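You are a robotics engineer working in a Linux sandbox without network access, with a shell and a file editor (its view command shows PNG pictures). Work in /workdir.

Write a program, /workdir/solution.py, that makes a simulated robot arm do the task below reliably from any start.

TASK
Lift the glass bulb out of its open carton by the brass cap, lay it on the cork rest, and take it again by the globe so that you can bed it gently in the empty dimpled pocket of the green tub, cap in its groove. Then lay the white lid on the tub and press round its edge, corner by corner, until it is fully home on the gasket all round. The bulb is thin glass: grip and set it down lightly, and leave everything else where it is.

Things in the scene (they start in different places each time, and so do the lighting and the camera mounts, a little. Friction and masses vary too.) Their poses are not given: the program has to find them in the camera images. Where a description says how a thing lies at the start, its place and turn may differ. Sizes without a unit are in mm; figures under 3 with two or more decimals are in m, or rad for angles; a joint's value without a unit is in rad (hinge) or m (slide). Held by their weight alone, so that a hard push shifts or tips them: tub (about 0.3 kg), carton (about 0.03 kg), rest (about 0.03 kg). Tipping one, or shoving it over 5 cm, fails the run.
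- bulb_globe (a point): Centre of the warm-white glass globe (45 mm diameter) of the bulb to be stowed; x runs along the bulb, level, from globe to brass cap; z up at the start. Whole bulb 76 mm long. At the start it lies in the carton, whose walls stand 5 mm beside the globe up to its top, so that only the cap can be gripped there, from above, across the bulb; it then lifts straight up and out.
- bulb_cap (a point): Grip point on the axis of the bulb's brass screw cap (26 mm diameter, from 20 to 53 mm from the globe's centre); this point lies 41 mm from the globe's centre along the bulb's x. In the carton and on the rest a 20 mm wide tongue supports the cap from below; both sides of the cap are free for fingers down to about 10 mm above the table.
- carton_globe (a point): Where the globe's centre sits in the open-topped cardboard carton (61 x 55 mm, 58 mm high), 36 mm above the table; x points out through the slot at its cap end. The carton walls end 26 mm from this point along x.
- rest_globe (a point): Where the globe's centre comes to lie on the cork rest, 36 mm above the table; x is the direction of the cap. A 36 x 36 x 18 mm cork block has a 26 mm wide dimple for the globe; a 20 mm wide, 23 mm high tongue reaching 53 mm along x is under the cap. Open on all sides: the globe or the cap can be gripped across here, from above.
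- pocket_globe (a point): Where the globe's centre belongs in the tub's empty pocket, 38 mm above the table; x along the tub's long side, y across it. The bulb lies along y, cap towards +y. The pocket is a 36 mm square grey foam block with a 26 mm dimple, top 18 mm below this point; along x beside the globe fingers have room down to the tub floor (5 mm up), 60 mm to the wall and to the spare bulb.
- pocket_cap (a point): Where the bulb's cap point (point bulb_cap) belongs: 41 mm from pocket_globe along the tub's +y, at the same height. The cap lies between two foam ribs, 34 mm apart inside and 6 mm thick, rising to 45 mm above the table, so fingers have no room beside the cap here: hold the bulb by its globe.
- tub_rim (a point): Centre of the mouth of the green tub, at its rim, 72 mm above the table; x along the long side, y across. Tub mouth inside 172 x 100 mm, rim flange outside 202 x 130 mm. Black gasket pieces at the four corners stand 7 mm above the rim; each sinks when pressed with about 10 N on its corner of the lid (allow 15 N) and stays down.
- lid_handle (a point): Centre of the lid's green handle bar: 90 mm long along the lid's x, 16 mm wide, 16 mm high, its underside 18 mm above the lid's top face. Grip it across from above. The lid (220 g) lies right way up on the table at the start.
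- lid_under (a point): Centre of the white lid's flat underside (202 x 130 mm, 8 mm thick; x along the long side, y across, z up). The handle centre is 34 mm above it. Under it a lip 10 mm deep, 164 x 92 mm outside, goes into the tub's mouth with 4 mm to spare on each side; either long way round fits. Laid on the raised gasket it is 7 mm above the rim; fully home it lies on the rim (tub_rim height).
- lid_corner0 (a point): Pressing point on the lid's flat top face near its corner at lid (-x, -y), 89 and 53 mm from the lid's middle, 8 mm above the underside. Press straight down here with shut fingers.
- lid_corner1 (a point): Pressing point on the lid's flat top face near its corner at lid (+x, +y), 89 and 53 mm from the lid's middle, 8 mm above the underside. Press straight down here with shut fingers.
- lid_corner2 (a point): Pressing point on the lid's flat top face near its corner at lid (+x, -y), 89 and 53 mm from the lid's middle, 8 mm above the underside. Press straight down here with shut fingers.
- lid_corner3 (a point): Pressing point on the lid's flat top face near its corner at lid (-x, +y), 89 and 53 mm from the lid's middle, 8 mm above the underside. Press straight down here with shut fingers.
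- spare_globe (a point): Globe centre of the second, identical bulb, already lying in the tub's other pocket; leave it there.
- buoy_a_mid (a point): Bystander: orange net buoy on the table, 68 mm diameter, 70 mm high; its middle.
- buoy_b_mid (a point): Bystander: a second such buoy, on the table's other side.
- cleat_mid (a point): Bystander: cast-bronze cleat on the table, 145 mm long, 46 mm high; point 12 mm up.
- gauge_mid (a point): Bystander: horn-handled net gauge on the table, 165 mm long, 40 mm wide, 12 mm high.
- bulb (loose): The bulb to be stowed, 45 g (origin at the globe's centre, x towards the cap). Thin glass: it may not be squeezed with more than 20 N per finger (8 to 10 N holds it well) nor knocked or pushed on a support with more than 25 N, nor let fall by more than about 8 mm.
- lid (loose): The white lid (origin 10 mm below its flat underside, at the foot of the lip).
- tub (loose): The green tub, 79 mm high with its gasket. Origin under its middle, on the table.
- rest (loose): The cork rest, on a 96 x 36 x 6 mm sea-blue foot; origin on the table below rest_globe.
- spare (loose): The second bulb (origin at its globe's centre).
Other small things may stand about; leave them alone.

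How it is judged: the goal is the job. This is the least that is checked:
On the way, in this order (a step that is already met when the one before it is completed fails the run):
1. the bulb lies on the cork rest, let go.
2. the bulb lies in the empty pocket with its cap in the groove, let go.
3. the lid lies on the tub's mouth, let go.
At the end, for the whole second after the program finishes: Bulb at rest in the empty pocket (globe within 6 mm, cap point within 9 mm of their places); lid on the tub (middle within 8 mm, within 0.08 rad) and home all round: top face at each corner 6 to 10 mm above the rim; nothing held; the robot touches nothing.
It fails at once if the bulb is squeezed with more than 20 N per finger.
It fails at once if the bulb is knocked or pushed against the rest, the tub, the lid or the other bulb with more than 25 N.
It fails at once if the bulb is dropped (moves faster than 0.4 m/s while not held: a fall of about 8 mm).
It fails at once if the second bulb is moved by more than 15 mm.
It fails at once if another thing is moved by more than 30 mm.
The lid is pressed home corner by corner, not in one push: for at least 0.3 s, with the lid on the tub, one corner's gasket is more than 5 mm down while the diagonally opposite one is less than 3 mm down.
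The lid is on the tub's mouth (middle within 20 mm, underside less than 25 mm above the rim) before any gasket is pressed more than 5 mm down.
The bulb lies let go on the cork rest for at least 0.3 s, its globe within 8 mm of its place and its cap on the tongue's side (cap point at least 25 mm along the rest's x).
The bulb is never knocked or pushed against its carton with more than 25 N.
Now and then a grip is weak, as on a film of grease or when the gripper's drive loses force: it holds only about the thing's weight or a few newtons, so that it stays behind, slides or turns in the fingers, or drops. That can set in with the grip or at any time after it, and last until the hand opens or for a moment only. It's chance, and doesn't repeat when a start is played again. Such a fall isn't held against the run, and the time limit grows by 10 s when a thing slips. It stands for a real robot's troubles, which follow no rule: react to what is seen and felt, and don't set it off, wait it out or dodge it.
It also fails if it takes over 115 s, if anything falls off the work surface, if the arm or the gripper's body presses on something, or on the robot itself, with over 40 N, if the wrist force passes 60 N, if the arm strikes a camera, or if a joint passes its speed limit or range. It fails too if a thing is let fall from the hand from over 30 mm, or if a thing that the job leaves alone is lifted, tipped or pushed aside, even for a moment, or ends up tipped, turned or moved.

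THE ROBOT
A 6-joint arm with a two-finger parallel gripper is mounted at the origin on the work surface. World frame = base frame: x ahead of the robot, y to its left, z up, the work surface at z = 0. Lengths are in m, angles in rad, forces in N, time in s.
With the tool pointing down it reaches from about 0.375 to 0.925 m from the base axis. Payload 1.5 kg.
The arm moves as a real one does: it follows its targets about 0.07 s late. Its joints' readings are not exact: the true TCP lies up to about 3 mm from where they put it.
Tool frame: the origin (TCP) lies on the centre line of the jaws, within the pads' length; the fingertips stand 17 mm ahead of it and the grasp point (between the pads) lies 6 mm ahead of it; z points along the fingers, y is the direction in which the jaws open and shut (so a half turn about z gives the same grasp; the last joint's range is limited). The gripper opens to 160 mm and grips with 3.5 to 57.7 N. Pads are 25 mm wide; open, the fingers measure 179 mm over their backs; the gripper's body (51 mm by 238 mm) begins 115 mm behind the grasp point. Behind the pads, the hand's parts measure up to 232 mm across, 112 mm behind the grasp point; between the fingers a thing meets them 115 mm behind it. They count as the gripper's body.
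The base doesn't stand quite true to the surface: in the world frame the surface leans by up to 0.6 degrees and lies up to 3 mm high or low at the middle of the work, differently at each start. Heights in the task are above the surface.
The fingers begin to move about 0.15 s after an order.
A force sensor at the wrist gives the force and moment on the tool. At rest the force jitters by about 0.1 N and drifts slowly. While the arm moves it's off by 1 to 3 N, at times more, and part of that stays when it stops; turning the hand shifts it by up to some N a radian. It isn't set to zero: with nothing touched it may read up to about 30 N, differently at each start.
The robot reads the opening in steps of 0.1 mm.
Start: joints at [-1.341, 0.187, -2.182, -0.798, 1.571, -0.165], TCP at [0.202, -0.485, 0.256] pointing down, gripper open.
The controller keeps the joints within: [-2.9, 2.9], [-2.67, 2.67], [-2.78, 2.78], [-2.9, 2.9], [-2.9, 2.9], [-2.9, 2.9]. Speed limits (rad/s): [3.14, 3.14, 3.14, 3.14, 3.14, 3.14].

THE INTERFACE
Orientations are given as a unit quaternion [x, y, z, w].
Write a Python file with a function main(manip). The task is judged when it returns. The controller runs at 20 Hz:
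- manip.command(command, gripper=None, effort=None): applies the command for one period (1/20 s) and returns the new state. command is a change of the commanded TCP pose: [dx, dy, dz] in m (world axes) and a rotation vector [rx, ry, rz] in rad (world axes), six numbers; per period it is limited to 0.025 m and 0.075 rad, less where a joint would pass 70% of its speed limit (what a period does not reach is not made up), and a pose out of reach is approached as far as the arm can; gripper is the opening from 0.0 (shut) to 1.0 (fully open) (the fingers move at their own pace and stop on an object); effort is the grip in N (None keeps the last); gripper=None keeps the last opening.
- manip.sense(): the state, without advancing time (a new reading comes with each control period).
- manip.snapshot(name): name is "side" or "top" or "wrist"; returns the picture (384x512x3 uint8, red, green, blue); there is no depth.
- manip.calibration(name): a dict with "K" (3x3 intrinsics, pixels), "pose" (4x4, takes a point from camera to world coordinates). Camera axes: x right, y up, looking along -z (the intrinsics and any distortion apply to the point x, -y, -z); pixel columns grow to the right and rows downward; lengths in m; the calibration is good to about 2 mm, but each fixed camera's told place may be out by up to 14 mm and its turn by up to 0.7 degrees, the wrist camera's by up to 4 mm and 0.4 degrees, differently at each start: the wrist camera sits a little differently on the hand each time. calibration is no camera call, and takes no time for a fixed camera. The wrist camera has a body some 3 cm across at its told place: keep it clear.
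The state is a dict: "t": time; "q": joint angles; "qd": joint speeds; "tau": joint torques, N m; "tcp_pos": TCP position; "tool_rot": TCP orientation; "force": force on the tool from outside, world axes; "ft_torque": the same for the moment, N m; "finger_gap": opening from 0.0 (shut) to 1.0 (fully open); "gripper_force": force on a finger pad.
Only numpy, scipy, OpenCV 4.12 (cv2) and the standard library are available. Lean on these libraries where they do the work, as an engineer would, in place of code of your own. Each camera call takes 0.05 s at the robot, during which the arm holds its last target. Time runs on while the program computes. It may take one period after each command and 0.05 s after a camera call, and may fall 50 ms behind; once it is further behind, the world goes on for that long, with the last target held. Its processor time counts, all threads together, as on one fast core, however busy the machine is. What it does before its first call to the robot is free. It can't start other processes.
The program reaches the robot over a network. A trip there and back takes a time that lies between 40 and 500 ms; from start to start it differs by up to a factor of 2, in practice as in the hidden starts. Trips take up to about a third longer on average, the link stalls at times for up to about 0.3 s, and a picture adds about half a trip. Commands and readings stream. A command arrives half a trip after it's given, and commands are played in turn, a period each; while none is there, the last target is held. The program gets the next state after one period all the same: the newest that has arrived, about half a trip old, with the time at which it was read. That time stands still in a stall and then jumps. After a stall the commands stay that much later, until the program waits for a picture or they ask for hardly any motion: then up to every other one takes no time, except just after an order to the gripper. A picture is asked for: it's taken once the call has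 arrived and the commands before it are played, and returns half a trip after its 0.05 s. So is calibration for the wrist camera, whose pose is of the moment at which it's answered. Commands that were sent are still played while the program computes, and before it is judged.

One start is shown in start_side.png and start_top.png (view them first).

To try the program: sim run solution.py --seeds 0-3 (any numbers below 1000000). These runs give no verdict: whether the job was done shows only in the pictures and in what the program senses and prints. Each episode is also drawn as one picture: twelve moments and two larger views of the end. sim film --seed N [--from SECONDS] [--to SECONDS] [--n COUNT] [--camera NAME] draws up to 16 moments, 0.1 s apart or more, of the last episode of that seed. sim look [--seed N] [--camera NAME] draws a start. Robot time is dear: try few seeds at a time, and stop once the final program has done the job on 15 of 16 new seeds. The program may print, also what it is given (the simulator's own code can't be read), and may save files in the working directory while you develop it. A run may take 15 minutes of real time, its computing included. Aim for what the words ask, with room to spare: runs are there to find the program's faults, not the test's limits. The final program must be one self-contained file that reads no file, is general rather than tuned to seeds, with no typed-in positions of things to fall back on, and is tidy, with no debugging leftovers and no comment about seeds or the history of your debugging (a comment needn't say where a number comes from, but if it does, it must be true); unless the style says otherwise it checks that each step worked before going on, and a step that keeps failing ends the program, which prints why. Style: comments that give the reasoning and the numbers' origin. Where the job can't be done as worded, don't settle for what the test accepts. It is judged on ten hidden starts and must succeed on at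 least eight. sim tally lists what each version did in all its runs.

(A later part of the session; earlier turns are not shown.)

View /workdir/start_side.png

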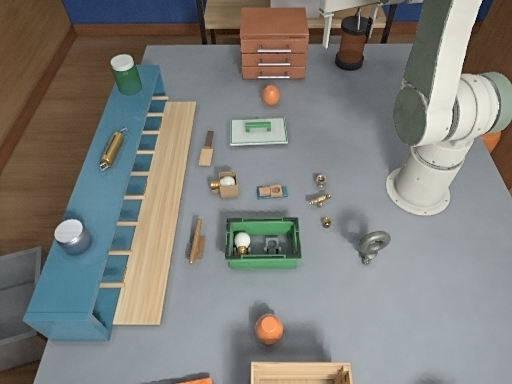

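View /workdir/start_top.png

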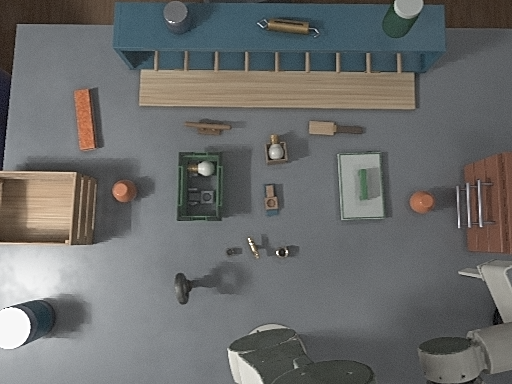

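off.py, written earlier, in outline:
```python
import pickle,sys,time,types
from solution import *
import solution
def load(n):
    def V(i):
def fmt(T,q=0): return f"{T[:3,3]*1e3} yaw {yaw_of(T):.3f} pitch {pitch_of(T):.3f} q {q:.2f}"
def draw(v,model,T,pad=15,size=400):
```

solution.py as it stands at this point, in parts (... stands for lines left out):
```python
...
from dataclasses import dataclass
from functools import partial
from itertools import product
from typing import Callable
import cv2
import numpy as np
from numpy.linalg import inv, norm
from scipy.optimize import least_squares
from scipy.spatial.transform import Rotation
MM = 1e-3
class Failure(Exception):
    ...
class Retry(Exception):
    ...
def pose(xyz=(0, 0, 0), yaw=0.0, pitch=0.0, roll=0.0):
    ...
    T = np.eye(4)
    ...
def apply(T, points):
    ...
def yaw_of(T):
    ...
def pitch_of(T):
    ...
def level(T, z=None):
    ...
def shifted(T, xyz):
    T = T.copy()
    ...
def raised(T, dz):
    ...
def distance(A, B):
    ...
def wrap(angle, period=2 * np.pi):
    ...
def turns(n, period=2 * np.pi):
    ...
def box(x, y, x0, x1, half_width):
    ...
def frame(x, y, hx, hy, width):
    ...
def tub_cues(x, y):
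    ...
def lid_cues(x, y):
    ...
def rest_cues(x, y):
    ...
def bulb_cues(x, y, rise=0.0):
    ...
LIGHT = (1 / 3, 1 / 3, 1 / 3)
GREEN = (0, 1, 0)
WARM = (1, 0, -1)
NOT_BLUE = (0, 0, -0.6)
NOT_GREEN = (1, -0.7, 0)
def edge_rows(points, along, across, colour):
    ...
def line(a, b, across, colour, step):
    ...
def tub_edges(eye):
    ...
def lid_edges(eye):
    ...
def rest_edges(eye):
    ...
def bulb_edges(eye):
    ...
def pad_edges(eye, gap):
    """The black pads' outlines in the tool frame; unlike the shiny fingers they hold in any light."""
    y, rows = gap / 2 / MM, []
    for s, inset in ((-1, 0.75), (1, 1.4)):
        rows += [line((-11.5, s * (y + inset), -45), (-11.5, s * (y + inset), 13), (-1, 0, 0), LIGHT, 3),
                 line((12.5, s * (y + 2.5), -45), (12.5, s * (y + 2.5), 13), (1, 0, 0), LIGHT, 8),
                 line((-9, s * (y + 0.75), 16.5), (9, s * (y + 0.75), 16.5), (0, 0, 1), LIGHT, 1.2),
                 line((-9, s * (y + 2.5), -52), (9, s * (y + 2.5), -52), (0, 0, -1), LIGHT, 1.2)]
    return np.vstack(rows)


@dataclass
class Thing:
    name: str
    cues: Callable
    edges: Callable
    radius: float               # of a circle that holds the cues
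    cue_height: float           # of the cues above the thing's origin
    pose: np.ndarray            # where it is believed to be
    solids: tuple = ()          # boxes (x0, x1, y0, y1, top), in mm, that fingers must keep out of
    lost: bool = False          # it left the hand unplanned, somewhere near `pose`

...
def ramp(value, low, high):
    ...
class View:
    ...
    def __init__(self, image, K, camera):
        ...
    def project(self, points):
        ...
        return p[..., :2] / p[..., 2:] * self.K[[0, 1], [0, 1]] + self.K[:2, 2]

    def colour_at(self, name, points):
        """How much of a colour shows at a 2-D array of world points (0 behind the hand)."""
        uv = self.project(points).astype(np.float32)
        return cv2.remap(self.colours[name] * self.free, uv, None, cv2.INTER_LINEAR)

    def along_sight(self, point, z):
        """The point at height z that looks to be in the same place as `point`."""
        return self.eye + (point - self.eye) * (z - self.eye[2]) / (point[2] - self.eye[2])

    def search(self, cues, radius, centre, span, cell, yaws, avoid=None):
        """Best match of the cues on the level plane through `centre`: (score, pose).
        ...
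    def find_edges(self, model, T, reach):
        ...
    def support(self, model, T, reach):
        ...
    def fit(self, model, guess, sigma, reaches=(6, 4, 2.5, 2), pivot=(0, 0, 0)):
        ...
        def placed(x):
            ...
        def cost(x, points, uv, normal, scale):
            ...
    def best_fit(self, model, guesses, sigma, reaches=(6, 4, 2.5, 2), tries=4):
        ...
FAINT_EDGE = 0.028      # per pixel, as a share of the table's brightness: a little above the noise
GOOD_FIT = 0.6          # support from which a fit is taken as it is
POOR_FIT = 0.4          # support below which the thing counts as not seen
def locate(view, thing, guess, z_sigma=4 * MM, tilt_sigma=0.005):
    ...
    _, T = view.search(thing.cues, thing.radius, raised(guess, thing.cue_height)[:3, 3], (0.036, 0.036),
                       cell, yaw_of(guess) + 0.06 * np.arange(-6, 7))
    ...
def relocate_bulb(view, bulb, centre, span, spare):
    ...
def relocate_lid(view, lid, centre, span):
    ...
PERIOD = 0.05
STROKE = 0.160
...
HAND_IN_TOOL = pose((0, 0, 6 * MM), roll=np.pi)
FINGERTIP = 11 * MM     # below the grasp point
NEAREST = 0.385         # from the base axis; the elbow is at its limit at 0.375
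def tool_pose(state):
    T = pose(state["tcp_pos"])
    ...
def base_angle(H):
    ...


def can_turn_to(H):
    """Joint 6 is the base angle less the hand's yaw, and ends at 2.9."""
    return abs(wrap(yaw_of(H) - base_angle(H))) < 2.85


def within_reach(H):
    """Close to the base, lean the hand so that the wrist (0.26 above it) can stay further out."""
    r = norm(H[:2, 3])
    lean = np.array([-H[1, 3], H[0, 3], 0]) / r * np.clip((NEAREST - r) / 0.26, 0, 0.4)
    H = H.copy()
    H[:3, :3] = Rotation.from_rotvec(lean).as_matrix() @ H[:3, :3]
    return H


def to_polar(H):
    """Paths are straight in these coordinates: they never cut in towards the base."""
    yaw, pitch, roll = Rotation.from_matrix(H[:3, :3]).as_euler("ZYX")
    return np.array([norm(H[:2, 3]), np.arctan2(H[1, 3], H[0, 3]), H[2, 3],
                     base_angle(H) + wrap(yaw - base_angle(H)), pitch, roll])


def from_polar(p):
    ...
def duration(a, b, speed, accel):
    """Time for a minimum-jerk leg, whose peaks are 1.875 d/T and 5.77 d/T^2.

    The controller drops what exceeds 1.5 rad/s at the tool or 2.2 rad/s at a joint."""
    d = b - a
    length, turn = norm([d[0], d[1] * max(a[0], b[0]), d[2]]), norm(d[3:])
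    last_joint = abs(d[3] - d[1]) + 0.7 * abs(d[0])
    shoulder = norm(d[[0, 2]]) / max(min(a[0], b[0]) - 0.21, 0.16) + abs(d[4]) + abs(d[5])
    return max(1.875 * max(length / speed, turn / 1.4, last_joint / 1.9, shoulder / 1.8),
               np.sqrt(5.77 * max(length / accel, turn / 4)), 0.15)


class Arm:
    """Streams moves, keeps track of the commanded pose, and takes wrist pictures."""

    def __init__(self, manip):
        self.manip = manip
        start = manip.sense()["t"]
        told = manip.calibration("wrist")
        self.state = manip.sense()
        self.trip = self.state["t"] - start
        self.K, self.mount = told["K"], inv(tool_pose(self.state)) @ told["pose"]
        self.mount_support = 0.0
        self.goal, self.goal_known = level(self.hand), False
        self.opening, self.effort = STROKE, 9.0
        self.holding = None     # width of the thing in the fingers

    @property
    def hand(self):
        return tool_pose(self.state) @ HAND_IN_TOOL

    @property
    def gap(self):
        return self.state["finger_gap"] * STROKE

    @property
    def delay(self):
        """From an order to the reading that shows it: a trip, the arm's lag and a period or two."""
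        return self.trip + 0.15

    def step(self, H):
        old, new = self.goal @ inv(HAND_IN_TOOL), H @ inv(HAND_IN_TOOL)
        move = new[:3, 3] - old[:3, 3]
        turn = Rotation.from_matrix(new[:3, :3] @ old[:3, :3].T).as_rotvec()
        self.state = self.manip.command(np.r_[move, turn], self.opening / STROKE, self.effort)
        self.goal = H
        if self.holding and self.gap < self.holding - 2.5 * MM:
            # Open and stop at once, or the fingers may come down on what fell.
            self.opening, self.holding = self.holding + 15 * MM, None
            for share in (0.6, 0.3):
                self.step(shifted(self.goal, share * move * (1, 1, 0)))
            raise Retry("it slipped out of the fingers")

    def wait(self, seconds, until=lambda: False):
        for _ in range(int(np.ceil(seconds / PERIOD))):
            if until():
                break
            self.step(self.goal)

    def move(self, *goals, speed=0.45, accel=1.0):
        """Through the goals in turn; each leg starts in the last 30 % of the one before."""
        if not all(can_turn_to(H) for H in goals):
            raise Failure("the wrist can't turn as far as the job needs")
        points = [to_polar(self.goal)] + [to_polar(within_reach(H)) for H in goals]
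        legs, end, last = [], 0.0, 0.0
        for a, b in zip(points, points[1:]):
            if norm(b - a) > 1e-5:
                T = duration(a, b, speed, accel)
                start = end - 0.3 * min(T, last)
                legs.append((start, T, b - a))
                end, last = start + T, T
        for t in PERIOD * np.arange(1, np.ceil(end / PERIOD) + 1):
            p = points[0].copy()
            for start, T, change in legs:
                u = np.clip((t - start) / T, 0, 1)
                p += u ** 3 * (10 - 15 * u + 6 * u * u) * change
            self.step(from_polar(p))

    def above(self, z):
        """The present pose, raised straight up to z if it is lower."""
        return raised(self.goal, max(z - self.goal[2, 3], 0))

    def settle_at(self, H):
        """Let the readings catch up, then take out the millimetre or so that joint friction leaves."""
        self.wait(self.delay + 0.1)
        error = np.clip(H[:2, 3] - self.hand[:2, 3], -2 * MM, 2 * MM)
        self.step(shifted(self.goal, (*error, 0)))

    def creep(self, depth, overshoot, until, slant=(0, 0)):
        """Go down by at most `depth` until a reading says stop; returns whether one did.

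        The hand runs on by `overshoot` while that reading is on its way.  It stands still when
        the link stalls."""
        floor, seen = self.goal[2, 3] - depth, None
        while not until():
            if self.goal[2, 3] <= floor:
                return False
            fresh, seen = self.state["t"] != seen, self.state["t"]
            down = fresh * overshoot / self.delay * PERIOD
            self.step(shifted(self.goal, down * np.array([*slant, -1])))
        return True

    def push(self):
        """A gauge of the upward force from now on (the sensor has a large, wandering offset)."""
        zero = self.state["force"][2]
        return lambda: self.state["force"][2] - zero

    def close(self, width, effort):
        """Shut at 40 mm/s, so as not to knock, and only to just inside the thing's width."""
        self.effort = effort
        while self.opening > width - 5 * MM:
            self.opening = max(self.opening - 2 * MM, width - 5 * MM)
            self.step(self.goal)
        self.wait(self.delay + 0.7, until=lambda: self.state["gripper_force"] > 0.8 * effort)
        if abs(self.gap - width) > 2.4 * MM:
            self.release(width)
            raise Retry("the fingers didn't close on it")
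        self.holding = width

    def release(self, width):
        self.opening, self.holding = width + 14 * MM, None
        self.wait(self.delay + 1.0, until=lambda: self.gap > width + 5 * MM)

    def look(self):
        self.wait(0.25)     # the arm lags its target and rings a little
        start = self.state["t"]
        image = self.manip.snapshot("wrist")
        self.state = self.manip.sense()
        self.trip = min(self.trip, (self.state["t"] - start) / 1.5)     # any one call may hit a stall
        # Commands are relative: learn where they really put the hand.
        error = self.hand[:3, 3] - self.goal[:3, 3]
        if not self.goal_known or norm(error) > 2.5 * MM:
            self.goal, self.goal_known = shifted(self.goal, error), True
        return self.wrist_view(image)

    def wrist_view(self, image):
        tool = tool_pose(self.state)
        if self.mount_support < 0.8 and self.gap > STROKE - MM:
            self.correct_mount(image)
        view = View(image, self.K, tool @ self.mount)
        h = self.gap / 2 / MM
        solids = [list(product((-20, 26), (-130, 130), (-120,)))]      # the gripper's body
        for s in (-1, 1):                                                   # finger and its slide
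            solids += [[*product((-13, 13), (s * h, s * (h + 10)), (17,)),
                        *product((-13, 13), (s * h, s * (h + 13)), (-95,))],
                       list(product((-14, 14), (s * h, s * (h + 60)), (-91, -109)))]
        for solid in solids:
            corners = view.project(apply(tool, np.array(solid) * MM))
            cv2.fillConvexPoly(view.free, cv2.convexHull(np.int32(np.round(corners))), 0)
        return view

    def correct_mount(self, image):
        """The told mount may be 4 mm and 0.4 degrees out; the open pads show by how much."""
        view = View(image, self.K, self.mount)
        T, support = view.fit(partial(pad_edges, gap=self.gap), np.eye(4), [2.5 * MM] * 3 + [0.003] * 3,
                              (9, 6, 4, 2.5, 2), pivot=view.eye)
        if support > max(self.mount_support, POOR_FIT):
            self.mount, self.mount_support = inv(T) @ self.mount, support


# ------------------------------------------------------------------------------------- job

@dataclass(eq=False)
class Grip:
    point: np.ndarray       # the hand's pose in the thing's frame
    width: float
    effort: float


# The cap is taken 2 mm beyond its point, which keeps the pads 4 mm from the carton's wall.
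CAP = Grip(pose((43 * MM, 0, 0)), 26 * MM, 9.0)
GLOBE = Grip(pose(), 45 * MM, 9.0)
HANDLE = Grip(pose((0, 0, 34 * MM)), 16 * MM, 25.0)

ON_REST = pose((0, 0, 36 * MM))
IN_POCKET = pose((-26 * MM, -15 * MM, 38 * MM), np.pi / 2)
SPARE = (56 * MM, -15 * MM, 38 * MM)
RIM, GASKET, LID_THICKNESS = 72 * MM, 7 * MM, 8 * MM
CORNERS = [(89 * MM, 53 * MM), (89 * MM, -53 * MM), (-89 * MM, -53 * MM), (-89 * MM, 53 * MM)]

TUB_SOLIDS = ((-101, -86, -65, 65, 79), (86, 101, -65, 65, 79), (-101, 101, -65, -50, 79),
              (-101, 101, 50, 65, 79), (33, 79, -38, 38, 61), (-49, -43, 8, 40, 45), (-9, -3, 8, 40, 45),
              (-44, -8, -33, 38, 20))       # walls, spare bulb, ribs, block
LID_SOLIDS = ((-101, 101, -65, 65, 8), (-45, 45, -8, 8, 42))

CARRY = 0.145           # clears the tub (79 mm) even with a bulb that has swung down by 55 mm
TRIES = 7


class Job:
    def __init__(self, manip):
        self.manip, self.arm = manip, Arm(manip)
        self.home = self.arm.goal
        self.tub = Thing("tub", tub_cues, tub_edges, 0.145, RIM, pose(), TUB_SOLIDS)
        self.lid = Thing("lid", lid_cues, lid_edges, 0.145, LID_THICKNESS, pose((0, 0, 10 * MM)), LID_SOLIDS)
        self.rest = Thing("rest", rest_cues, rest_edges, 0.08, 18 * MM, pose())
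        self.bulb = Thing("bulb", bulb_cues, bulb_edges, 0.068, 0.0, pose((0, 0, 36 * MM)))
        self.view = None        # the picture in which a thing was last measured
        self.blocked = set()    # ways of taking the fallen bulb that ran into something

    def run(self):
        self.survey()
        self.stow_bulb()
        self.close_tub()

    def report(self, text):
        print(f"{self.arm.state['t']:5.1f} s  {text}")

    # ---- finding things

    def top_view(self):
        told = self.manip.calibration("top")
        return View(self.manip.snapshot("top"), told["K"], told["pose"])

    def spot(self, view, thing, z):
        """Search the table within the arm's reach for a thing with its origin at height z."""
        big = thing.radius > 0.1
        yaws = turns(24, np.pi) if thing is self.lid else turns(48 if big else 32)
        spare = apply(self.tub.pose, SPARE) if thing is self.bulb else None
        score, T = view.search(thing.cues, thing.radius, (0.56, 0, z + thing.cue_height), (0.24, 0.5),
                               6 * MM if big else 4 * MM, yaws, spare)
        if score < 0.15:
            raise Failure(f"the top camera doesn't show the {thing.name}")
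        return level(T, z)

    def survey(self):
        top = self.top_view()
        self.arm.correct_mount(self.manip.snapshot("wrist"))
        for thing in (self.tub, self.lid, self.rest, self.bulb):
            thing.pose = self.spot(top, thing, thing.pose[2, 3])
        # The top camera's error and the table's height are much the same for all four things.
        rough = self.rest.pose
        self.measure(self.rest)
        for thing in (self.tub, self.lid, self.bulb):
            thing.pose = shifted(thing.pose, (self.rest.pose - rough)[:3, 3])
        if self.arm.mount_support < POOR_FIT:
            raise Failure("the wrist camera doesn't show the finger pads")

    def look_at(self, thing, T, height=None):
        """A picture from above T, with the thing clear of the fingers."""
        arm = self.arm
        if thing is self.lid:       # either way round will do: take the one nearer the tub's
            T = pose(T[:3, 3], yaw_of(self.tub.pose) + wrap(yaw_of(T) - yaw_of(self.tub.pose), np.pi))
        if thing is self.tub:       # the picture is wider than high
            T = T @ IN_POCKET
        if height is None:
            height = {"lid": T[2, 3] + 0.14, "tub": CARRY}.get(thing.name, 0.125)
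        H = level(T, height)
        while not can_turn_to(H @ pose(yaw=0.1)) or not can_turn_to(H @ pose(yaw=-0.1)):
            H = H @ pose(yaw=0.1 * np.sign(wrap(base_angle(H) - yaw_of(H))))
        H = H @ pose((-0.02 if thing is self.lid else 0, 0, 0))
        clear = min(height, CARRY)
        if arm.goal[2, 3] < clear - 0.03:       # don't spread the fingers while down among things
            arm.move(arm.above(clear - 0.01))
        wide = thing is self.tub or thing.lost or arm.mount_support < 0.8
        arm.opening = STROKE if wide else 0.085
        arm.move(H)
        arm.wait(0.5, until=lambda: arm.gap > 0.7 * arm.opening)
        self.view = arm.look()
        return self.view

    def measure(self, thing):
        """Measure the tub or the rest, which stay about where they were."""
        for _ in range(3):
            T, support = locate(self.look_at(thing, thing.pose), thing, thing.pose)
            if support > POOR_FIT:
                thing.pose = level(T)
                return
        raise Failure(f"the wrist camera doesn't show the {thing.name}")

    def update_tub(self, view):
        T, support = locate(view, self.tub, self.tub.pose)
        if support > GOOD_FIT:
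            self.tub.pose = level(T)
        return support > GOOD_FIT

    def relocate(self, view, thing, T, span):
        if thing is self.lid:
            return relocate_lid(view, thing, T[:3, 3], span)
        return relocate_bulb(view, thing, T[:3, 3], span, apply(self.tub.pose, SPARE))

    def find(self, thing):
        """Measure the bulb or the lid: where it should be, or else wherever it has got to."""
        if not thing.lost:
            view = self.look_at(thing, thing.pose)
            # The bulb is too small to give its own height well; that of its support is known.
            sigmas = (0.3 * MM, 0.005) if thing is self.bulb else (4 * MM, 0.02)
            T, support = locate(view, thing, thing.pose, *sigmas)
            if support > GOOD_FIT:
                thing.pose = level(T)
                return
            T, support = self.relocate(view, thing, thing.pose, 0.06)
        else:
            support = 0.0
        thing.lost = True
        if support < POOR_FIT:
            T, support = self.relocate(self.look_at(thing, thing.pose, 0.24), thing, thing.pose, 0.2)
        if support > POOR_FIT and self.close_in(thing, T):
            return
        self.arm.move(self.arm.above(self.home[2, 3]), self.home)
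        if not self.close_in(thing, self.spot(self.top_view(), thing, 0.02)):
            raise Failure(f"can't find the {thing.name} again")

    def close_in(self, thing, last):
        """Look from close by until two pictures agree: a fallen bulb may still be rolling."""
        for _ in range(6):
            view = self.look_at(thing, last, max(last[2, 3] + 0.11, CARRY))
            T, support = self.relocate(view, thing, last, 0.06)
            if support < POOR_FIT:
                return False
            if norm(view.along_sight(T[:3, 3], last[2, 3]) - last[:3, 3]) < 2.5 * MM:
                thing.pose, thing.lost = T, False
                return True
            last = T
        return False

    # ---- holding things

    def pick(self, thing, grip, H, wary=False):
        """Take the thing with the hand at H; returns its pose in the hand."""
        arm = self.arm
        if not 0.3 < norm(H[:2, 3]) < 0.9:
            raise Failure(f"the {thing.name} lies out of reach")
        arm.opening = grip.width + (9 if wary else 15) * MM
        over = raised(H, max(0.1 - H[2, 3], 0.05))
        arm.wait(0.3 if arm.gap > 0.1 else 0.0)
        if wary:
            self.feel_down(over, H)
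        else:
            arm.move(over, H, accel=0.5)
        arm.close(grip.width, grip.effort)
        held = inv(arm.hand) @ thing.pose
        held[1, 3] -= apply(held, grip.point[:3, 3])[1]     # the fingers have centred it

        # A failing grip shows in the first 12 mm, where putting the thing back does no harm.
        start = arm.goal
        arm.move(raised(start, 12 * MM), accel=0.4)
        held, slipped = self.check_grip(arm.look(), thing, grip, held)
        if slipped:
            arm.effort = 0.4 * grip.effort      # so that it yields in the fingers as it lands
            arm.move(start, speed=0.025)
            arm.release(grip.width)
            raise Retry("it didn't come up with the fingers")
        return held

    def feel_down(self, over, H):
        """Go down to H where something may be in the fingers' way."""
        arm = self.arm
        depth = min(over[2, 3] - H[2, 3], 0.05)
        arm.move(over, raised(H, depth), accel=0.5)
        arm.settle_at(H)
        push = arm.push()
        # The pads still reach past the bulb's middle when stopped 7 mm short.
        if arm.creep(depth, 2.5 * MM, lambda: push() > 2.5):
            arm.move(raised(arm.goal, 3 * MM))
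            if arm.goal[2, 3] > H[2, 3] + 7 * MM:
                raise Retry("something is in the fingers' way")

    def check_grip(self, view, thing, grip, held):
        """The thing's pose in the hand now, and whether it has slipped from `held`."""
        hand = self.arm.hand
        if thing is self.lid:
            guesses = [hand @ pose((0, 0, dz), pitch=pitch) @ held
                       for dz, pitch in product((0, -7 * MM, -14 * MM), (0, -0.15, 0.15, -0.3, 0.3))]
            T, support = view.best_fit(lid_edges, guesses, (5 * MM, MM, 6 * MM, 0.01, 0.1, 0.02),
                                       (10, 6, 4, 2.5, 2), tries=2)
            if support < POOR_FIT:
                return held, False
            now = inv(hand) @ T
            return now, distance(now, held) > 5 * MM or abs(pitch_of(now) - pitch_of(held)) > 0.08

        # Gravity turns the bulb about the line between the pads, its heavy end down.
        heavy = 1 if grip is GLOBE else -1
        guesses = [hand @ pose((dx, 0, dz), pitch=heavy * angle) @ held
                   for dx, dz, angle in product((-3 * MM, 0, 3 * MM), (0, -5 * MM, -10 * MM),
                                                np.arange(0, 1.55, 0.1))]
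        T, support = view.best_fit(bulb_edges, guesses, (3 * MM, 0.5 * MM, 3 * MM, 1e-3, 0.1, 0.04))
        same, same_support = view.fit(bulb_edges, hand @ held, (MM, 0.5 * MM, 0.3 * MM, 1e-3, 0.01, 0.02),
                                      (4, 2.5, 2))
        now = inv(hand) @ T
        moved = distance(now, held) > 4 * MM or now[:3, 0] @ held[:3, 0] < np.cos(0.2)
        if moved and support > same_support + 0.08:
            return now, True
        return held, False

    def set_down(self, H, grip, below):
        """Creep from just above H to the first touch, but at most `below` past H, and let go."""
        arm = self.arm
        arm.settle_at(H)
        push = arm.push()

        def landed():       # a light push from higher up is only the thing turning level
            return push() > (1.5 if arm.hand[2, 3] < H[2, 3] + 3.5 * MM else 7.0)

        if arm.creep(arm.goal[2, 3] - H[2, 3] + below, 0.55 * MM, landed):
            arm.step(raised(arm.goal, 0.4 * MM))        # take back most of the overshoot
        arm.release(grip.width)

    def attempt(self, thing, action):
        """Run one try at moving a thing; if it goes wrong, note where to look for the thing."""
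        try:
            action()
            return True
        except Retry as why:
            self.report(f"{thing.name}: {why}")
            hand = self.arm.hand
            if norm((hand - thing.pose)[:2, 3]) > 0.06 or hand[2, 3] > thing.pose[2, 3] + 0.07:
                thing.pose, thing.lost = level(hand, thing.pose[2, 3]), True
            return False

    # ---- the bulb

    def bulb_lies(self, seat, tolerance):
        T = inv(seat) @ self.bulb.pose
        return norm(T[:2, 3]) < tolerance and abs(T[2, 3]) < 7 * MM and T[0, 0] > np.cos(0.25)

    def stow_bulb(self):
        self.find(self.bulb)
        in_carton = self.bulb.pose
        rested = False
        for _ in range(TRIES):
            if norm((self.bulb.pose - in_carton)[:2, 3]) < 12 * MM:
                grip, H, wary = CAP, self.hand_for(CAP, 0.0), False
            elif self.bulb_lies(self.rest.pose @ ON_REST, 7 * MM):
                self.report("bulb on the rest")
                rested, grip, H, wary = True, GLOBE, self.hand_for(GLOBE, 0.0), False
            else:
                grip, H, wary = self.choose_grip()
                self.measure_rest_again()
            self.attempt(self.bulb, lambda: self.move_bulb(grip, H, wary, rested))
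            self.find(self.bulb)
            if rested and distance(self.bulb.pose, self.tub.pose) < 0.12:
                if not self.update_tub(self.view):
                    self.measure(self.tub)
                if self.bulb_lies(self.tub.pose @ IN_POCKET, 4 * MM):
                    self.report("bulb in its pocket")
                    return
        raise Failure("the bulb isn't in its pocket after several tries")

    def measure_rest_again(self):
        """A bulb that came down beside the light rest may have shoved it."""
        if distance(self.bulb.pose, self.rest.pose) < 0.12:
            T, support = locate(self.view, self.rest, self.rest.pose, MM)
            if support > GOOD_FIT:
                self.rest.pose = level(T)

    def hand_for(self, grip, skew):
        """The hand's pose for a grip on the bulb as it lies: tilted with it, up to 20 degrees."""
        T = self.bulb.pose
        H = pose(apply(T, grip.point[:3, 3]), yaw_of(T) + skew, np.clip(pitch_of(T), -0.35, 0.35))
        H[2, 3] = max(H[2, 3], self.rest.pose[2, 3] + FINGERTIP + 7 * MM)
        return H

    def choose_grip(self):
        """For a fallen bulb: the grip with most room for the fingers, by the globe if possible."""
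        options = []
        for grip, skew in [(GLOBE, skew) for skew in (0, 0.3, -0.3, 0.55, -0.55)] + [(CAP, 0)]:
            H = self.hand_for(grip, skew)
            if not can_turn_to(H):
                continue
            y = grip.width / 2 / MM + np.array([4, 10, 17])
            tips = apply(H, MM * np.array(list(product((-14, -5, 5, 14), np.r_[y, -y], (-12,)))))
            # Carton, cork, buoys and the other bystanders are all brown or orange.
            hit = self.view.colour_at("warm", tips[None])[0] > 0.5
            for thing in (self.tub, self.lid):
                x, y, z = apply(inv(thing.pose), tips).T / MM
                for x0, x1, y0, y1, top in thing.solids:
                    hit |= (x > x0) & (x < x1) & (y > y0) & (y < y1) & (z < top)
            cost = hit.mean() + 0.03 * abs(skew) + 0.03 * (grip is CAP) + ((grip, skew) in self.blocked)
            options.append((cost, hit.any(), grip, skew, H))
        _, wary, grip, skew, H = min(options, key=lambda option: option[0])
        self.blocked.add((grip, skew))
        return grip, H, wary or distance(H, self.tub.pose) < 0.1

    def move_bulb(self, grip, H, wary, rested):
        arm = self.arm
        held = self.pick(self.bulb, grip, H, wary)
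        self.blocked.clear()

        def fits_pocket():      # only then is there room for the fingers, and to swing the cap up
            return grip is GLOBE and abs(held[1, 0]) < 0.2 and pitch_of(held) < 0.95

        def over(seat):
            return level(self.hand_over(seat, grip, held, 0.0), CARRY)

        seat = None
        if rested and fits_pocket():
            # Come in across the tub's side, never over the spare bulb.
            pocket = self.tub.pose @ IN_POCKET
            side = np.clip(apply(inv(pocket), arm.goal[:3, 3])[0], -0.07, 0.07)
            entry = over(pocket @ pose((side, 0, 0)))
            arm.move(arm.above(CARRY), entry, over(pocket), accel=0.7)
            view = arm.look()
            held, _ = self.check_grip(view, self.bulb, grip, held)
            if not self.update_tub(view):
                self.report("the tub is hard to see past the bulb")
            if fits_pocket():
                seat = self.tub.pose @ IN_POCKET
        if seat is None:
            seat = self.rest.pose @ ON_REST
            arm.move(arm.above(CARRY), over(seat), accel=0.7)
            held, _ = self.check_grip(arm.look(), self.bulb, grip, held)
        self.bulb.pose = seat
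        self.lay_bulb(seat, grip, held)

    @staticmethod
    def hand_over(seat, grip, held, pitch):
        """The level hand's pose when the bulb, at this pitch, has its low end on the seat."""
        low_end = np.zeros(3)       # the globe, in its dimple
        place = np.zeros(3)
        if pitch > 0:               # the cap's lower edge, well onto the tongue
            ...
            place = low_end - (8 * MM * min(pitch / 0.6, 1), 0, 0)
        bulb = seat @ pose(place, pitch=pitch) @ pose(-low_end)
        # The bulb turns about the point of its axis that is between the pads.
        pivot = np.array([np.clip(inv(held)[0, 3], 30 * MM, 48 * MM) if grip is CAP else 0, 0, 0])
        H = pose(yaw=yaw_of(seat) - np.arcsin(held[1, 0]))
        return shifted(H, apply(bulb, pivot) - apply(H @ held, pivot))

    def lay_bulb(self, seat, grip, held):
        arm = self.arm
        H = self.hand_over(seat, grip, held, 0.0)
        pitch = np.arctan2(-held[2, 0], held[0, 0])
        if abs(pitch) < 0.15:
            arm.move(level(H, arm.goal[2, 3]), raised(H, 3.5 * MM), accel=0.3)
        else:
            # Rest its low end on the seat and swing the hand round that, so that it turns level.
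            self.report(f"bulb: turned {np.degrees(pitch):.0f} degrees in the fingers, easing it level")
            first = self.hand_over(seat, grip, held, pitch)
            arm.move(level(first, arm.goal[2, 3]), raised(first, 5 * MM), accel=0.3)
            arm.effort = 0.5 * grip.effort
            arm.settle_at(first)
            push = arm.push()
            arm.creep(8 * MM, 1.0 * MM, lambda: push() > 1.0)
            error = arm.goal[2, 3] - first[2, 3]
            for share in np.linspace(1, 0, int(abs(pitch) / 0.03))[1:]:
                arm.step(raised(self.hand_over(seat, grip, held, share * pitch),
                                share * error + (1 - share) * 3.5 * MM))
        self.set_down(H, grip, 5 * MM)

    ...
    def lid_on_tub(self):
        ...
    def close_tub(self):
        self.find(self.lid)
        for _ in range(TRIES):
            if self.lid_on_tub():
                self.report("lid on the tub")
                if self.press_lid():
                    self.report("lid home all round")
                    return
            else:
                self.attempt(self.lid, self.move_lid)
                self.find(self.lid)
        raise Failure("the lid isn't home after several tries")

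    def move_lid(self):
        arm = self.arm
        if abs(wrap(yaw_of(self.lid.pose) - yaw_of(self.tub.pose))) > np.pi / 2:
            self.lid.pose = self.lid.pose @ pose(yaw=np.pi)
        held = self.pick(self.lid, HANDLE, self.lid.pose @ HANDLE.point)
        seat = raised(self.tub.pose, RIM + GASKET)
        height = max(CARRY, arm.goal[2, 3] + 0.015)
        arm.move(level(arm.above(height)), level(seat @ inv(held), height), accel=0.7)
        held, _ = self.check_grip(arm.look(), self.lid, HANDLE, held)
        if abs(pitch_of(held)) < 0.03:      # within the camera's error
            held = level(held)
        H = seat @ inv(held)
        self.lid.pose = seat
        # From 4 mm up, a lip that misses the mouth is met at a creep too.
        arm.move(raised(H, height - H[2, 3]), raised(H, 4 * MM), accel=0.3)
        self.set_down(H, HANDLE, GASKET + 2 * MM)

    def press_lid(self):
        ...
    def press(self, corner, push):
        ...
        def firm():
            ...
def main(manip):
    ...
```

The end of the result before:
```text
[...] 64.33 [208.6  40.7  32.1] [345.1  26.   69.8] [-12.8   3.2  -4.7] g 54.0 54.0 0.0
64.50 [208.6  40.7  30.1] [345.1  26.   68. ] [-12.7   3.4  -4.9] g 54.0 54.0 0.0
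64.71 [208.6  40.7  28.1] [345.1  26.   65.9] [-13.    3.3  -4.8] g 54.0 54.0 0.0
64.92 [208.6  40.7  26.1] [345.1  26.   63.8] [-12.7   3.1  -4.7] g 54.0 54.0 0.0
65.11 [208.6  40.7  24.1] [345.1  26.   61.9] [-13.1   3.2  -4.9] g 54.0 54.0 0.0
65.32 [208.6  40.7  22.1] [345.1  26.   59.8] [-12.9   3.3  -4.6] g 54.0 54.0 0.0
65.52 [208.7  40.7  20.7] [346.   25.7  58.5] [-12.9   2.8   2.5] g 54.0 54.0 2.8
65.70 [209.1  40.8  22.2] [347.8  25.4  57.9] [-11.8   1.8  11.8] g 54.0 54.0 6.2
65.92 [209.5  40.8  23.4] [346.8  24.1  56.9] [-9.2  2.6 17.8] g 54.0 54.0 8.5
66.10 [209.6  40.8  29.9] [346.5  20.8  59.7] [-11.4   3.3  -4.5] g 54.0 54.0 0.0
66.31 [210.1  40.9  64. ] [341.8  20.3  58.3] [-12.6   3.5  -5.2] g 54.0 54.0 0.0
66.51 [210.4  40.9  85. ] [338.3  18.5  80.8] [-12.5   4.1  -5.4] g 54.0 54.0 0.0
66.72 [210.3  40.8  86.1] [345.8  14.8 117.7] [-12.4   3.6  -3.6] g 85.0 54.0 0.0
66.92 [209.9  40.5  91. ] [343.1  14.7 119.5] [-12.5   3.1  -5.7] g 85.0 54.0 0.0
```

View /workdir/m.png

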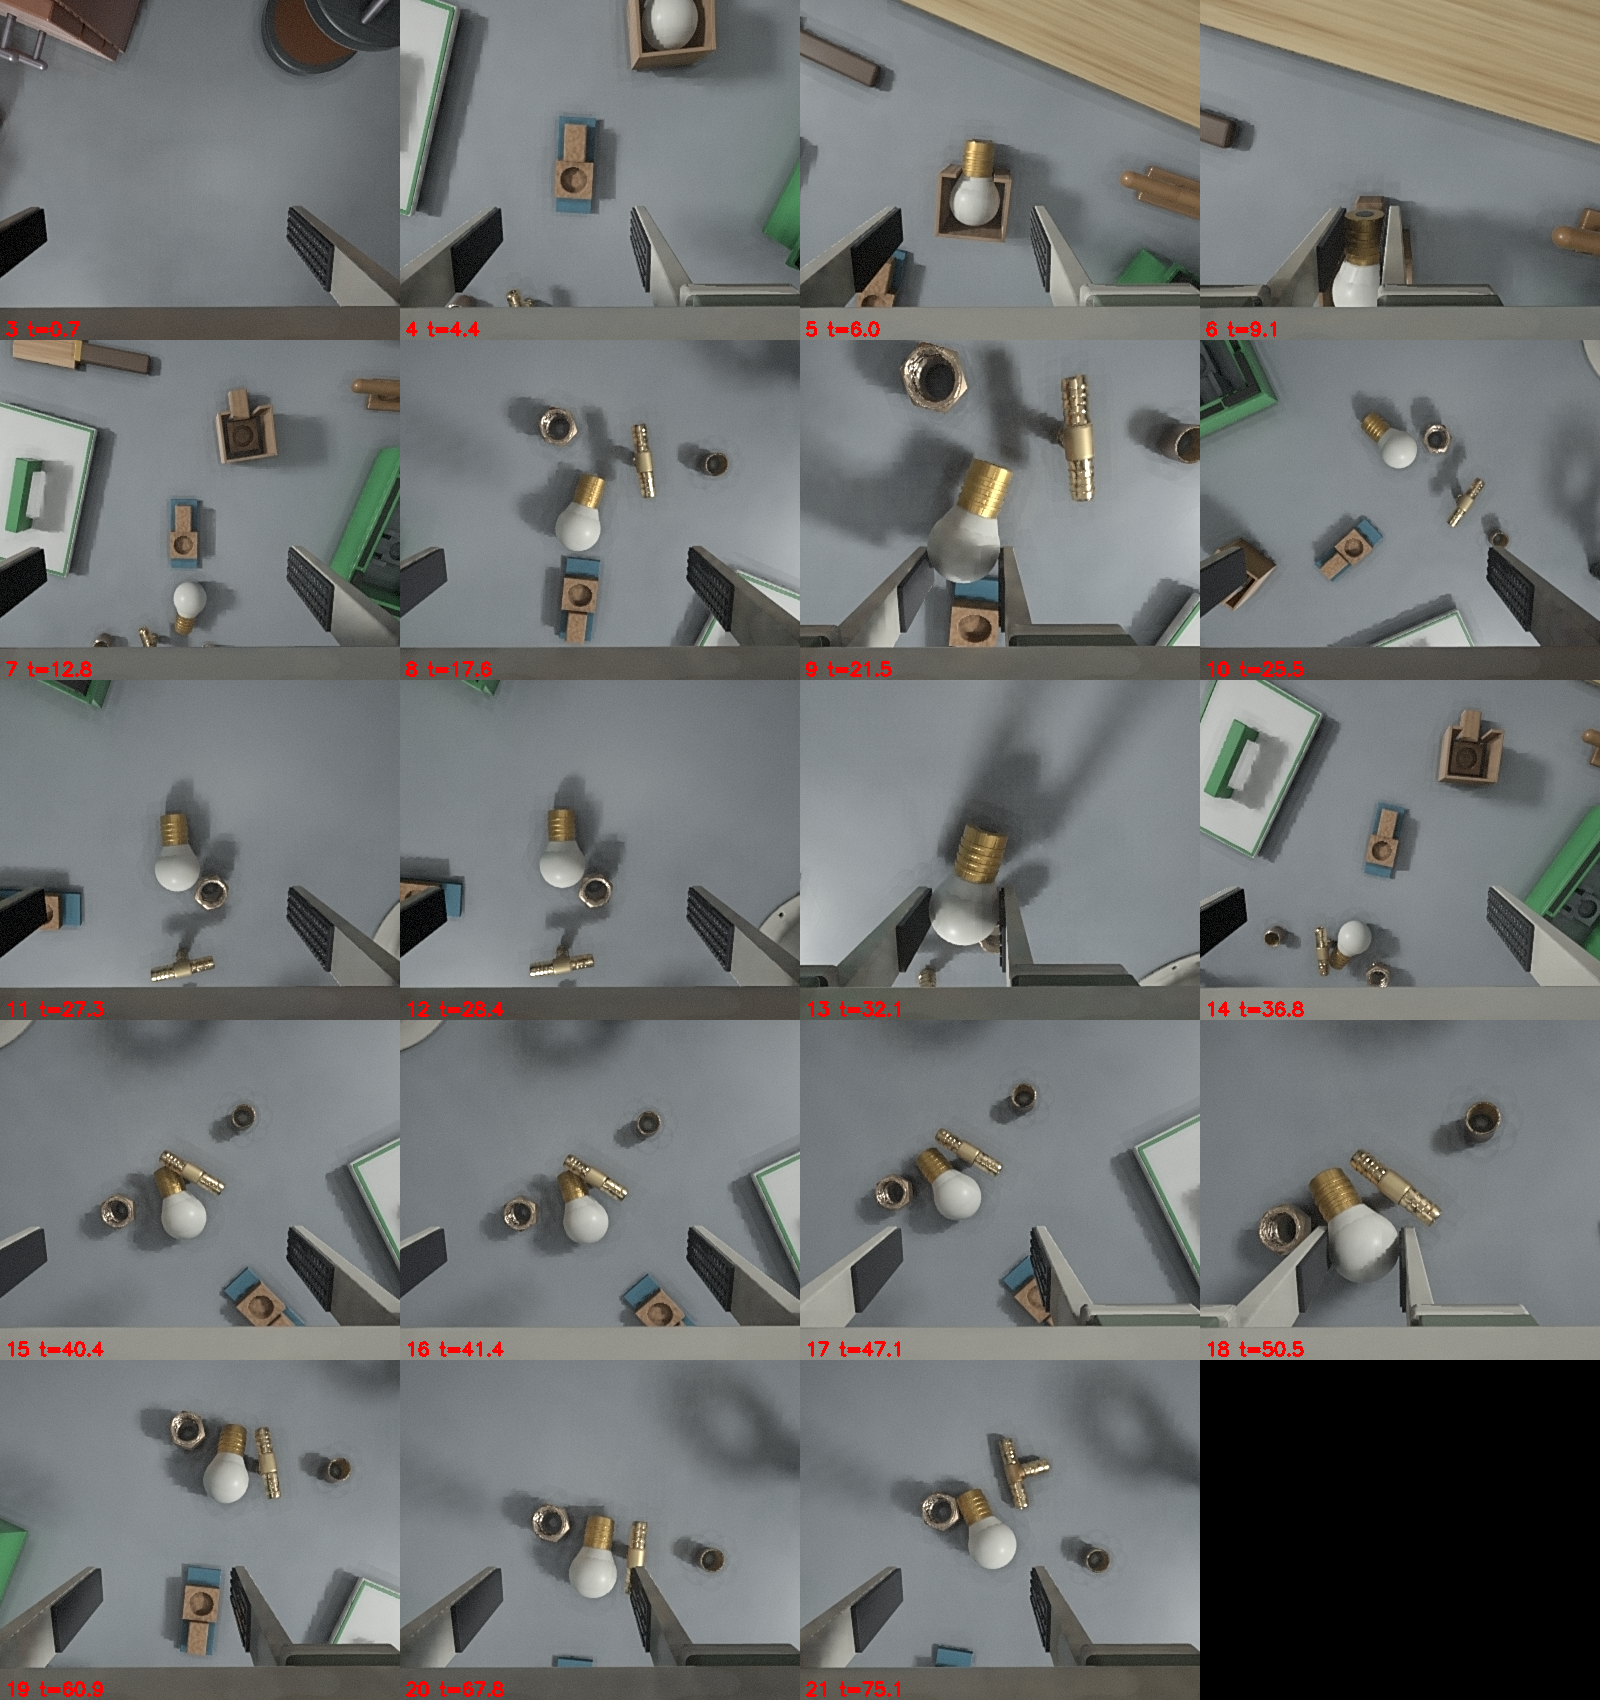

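```bash
cd /workdir; python3 - <<'E'
s=open('solution.py').read()
def rep(a,b,n=1):
    global s
    assert s.count(a)==n,(a,s.count(a)); s=s.replace(a,b)
def between(a,b,new):
    global s
    i=s.index(a);j=s.index(b,i);s=s[:i]+new+s[j:]
rep('''    lost: bool = False          # it left the hand unplanned, somewhere near `pose`
''','''    astray: bool = False        # not in a known seat: it may lie tilted and at any height
    dropped: bool = False       # it fell from the hand, somewhere round `pose`
''')
between('def within_reach','def to_polar','''def within_reach(H):
    """Close to the base, lean the hand so that the wrist (0.26 up the fingers) stays further out."""
    outward = np.array([*H[:2, 3], 0]) / norm(H[:2, 3])
    wrist = outward @ apply(H, (0, 0, 0.26))
    lean = np.cross((0, 0, 1), outward) * max(NEAREST - wrist, 0) / 0.26
    H = H.copy()
    H[:3, :3] = Rotation.from_rotvec(lean).as_matrix() @ H[:3, :3]
    return H


''')
rep("            self.step(from_polar(p))","            self.step(within_reach(from_polar(p)))")
rep('''    def along_sight(''','''    def cluttered(self, points, bulb):
        """Which of the world points look to be on something other than bare table or the bulb.

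        The carton and the bystanders are brown, orange or glinting; shadows are grey and soft."""
        grey = self.smooth.mean(axis=2)
        steep = np.hypot(*np.gradient(grey)) > 0.1
        busy = cv2.morphologyEx(np.uint8(steep | (self.colours["warm"] > 0.5)), cv2.MORPH_CLOSE, np.ones((5, 5)))
        outline = self.project(apply(bulb, bulb_edges(apply(inv(bulb), self.eye))[:, :3]))
        outline = cv2.convexHull(np.int32(np.round(outline)))
        cv2.fillConvexPoly(busy, outline, 0)
        cv2.polylines(busy, [outline], True, 0, 6)
        return cv2.remap(busy, np.float32(self.project(points))[None], None, cv2.INTER_NEAREST)[0] > 0

    def along_sight(''')
rep('''CARRY = 0.145           # clears the tub (79 mm) even with a bulb that has swung down by 55 mm
''','''# Heights of the grasp point.  They leave room for a bulb that has swung down in the fingers, by
# 66 mm from the cap or 55 mm from the globe, and no more, so that a fall is short.
CARRY = 0.138           # over the tub (79 mm) and the carton (58 mm)
HOVER = 0.105           # over the rest's tongue (23 mm) and the pocket's ribs (45 mm)
GLASS_SPEED = 0.2       # a bulb that slips at this speed still comes down close by
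''')
rep("thing is self.tub or thing.lost or","thing is self.tub or thing.astray or")
between('    def find(self, thing):','    def close_in','''    def find(self, thing):
        """Measure the bulb or the lid: where it should be, or else wherever it has got to."""
        if not thing.astray:
            # The bulb is too small to give its own height well; that of its support is known.
            sigmas = (0.3 * MM, 0.005) if thing is self.bulb else (4 * MM, 0.02)
            T, support = locate(self.look_at(thing, thing.pose), thing, thing.pose, *sigmas)
            if support > GOOD_FIT:
                thing.pose = level(T)
                return
            thing.astray = True
        if not thing.dropped and self.close_in(thing, thing.pose):
            return
        T, support = self.relocate(self.look_at(thing, thing.pose, 0.26), thing, thing.pose, 0.2)
        if support > POOR_FIT and self.close_in(thing, T):
            return
        self.arm.move(self.arm.above(self.home[2, 3]), self.home)      # out of the top camera's way
        if not self.close_in(thing, self.spot(self.top_view(), thing, 0.02)):
            raise Failure(f"can't find the {thing.name} again")

''')
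rep("thing.pose, thing.lost = T, False","thing.pose, thing.dropped = T, False")
between('    def attempt(','    # ---- the bulb','''    def attempt(self, thing, action):
        """Run one try at moving a thing, then see where the thing is."""
        try:
            action()
        except Retry as why:
            self.report(f"{thing.name}: {why}")
            hand = self.arm.hand
            if norm((hand - thing.pose)[:2, 3]) > 0.06 or hand[2, 3] > thing.pose[2, 3] + 0.07:
                thing.pose, thing.astray, thing.dropped = level(hand, thing.pose[2, 3]), True, True
        self.find(thing)

''')
rep('''            self.attempt(self.bulb, lambda: self.move_bulb(grip, H, wary, rested))
            self.find(self.bulb)
''','''            self.attempt(self.bulb, partial(self.move_bulb, grip, H, wary, rested))
''')
rep('''                self.attempt(self.lid, self.move_lid)
                self.find(self.lid)
''','''                self.attempt(self.lid, self.move_lid)
''')
rep('''                grip, H, wary = self.choose_grip()
                self.measure_rest_again()
''','''                grip, H, wary = self.choose_grip()
''')
between("            if rested and distance(self.bulb.pose, self.tub.pose) < 0.12:","        raise Failure(\"the bulb isn't in",'''            self.measure_neighbours()
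            if rested and self.bulb_lies(self.tub.pose @ IN_POCKET, 4 * MM):
                self.report("bulb in its pocket")
                return
''')
between("    def measure_rest_again","    def hand_for",'''    def measure_neighbours(self):
        """Measure the tub and the rest again if the bulb is near: it may have shoved them."""
        if self.bulb.astray and 0.03 < norm((self.bulb.pose - self.rest.pose)[:2, 3]) < 0.15:
            T, support = locate(self.view, self.rest, self.rest.pose, MM)
            if support > GOOD_FIT:
                self.rest.pose = level(T)
        if distance(self.bulb.pose, self.tub.pose) < 0.15:
            self.update_tub(self.view)

''')
between("            y = grip.width / 2 / MM + np.array","            for thing in (self.tub, self.lid):",'''            y = grip.width / 2 / MM + np.arange(2, 18, 3)
            tips = apply(H, MM * np.array(list(product(range(-15, 16, 5), np.r_[y, -y], (-12,)))))
            x, y, _ = apply(inv(self.tub.pose), tips).T / MM
            hit = self.view.cluttered(tips, self.bulb.pose) & ~box(x, y, -101, 101, 65)
''')
rep("0.03 * abs(skew) + 0.03 * (grip is CAP)","0.01 * abs(skew) + 0.01 * (grip is CAP)")
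rep("arm.opening = grip.width + (9 if wary else 15) * MM","arm.opening = grip.width + (10 if thing is self.bulb and thing.astray else 15) * MM")
between("        def over(seat):","    @staticmethod",'''        def carry_to(seat, *via):
            """Hover over the seat and check the grip; returns the picture."""
            nonlocal held, unsure
            path = [level(self.hand_over(T, grip, held, 0.0), CARRY) for T in (*via, seat)]
            arm.move(arm.above(CARRY), *path, level(path[-1], HOVER), speed=GLASS_SPEED, accel=0.7)
            view = arm.look()
            held, slipped = self.check_grip(view, self.bulb, grip, held)
            unsure = unsure or slipped
            return view

        seat = None
        if rested and fits_pocket():
            # Come in across the tub's side, not over the spare bulb.
            pocket = self.tub.pose @ IN_POCKET
            side = np.clip(apply(inv(pocket), arm.goal[:3, 3])[0], -0.07, 0.07)
            if not self.update_tub(carry_to(pocket, pocket @ pose((side, 0, 0)))):
                arm.move(arm.above(CARRY))
                if not self.update_tub(arm.look()):
                    self.report("the tub can't be seen past the bulb")
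                    rested = False
            if rested and fits_pocket():
                seat = self.tub.pose @ IN_POCKET
        if seat is None:
            seat = self.rest.pose @ ON_REST
            carry_to(seat)
        self.bulb.pose, self.bulb.astray = seat, False
        self.lay_bulb(seat, grip, held, margin=(6 if unsure else 3.5) * MM)

''')
rep("        self.blocked.clear()\n","        self.blocked.clear()\n        unsure = self.bulb.astray       # then its height in the hand comes from pictures alone\n")
rep("def lay_bulb(self, seat, grip, held):\n","def lay_bulb(self, seat, grip, held, margin):\n        \"\"\"Set the bulb down, creeping from `margin` above the seat, and let go.\"\"\"\n")
rep("raised(H, 3.5 * MM), accel=0.3)","raised(H, margin), accel=0.3)")
rep("self.set_down(H, grip, 5 * MM)","self.set_down(H, grip, margin + 1.5 * MM)")
rep("        self.lid.pose = seat\n","        self.lid.pose, self.lid.astray = seat, False\n")
rep("raised(H, 4 * MM), accel=0.3)","raised(H, 4 * MM), accel=0.2)")
open('solution.py','w').write(s)
E
cat > t8.py <<'E'
from off import *
j,V,pics=load(2);ims=[];j.blocked=set();j.rest.pose=pose((.47,.03,.004));j.tub.pose=pose((.5,-.25,0));j.lid.pose=pose((.5,.3,0))
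for i,g in((8,(.4,.016)),(12,(.35,-.04)),(16,(.353,.027)),(19,(.345,.026)),(21,(.325,.033))):
    v=V(i);T,q=j.relocate(v,j.bulb,pose((*g,.03)),.06);j.bulb.pose=T;j.view=v;j.blocked=set();grip,H,w=j.choose_grip();print(i,fmt(T,q),grip is CAP,wrap(yaw_of(H)-yaw_of(T)),w)
    im=v.image[...,::-1].copy();P=np.array([(x,y,.015) for x in np.arange(-.07,.07,.002)+g[0] for y in np.arange(-.07,.07,.002)+g[1]]);h=v.cluttered(P,T)
    c=v.project(T[:3,3]).astype(int);im=cv2.resize(im,None,fx=3,fy=3)
    for p in v.project(P[h]): cv2.circle(im,tuple(np.int32(p*3+1)),1,(0,0,255),-1)
    y = grip.width / 2 / MM + np.arange(2, 18, 3)
    for p in v.project(apply(H, MM * np.array(list(product(range(-15, 16, 5), np.r_[y, -y], (-12,)))))): cv2.circle(im,tuple(np.int32(p*3+1)),1,(0,255,0),-1)
    ims.append(im[c[1]*3-230:c[1]*3+200,c[0]*3-230:c[0]*3+230])
sheet(ims,3)
E
python3 t8.py; echo '{"3":[[1,1.6,0.9,-0.04],[2,2.0,1.2,-0.25],[3,2.6,0.6,2.0]]}' > plan.json; cat solution.py wrap.py > dev.py; sim run dev.py --seeds 5
```

View /workdir/m.png

```text
8 [400.5  16.   26.2] yaw 3.099 pitch 0.175 q 0.81 False 0.29999999999999893 False
12 [349.7 -40.   26.9] yaw -1.265 pitch 0.224 q 0.85 False 0.30000000000000027 False
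16 [352.9  26.9  26.5] yaw 2.936 pitch 0.282 q 0.65 False -0.2999999999999998 False
19 [346.   25.9  29.1] yaw -3.031 pitch 0.275 q 0.83 False 0.2999999999999998 True
21 [324.7  32.8  28.1] yaw -2.369 pitch 0.213 q 0.85 False 0.0 False
seed 5: stopped at 125.01 s: out of time (125.01 s, 4.58 s of it while the program computed)
  peaks (forces smoothed over 0.04 s; joint_speed as a share of its limit): {'wrist_N': 13.41, 'joint_speed': 0.52}
  printed:
    record 3 [[1, 1.6, 0.9, -0.04], [2, 2.0, 1.2, -0.25], [3, 2.6, 0.6, 2.0]]
       found 5 bulb [586.1   0.7  37.5] 0.24 -0.0 t 6.3
     11.9 s  bulb: it slipped out of the fingers
       found 8 bulb [ 653.4 -125.1   20.2] 0.3 0.22 t 15.7
       found 15 bulb [733.4 -89.5  21. ] 1.42 0.21 t 35.4
     46.9 s  bulb: it slipped out of the fingers
       found 19 bulb [ 696.9 -104.8   21.2] 0.08 0.21 t 51.5
     59.9 s  bulb: it slipped out of the fingers
       found 20 bulb [ 696.9 -105.3   20.7] 0.08 0.24 t 61.9
       found 25 bulb [593.1  61.9  23.2] -3.02 0.19 t 86.5
       held 27 [-0.3  0.4 -7. ] 0.01 -0.56
       found 30 bulb [613.9  43.1  24.1] -1.54 -0.48 t 114.4
    122.4 s  bulb: turned -11 degrees in the fingers, easing it level
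seed 5 drawn, picture: /workdir/pics/film_8_5.png
1 run
```

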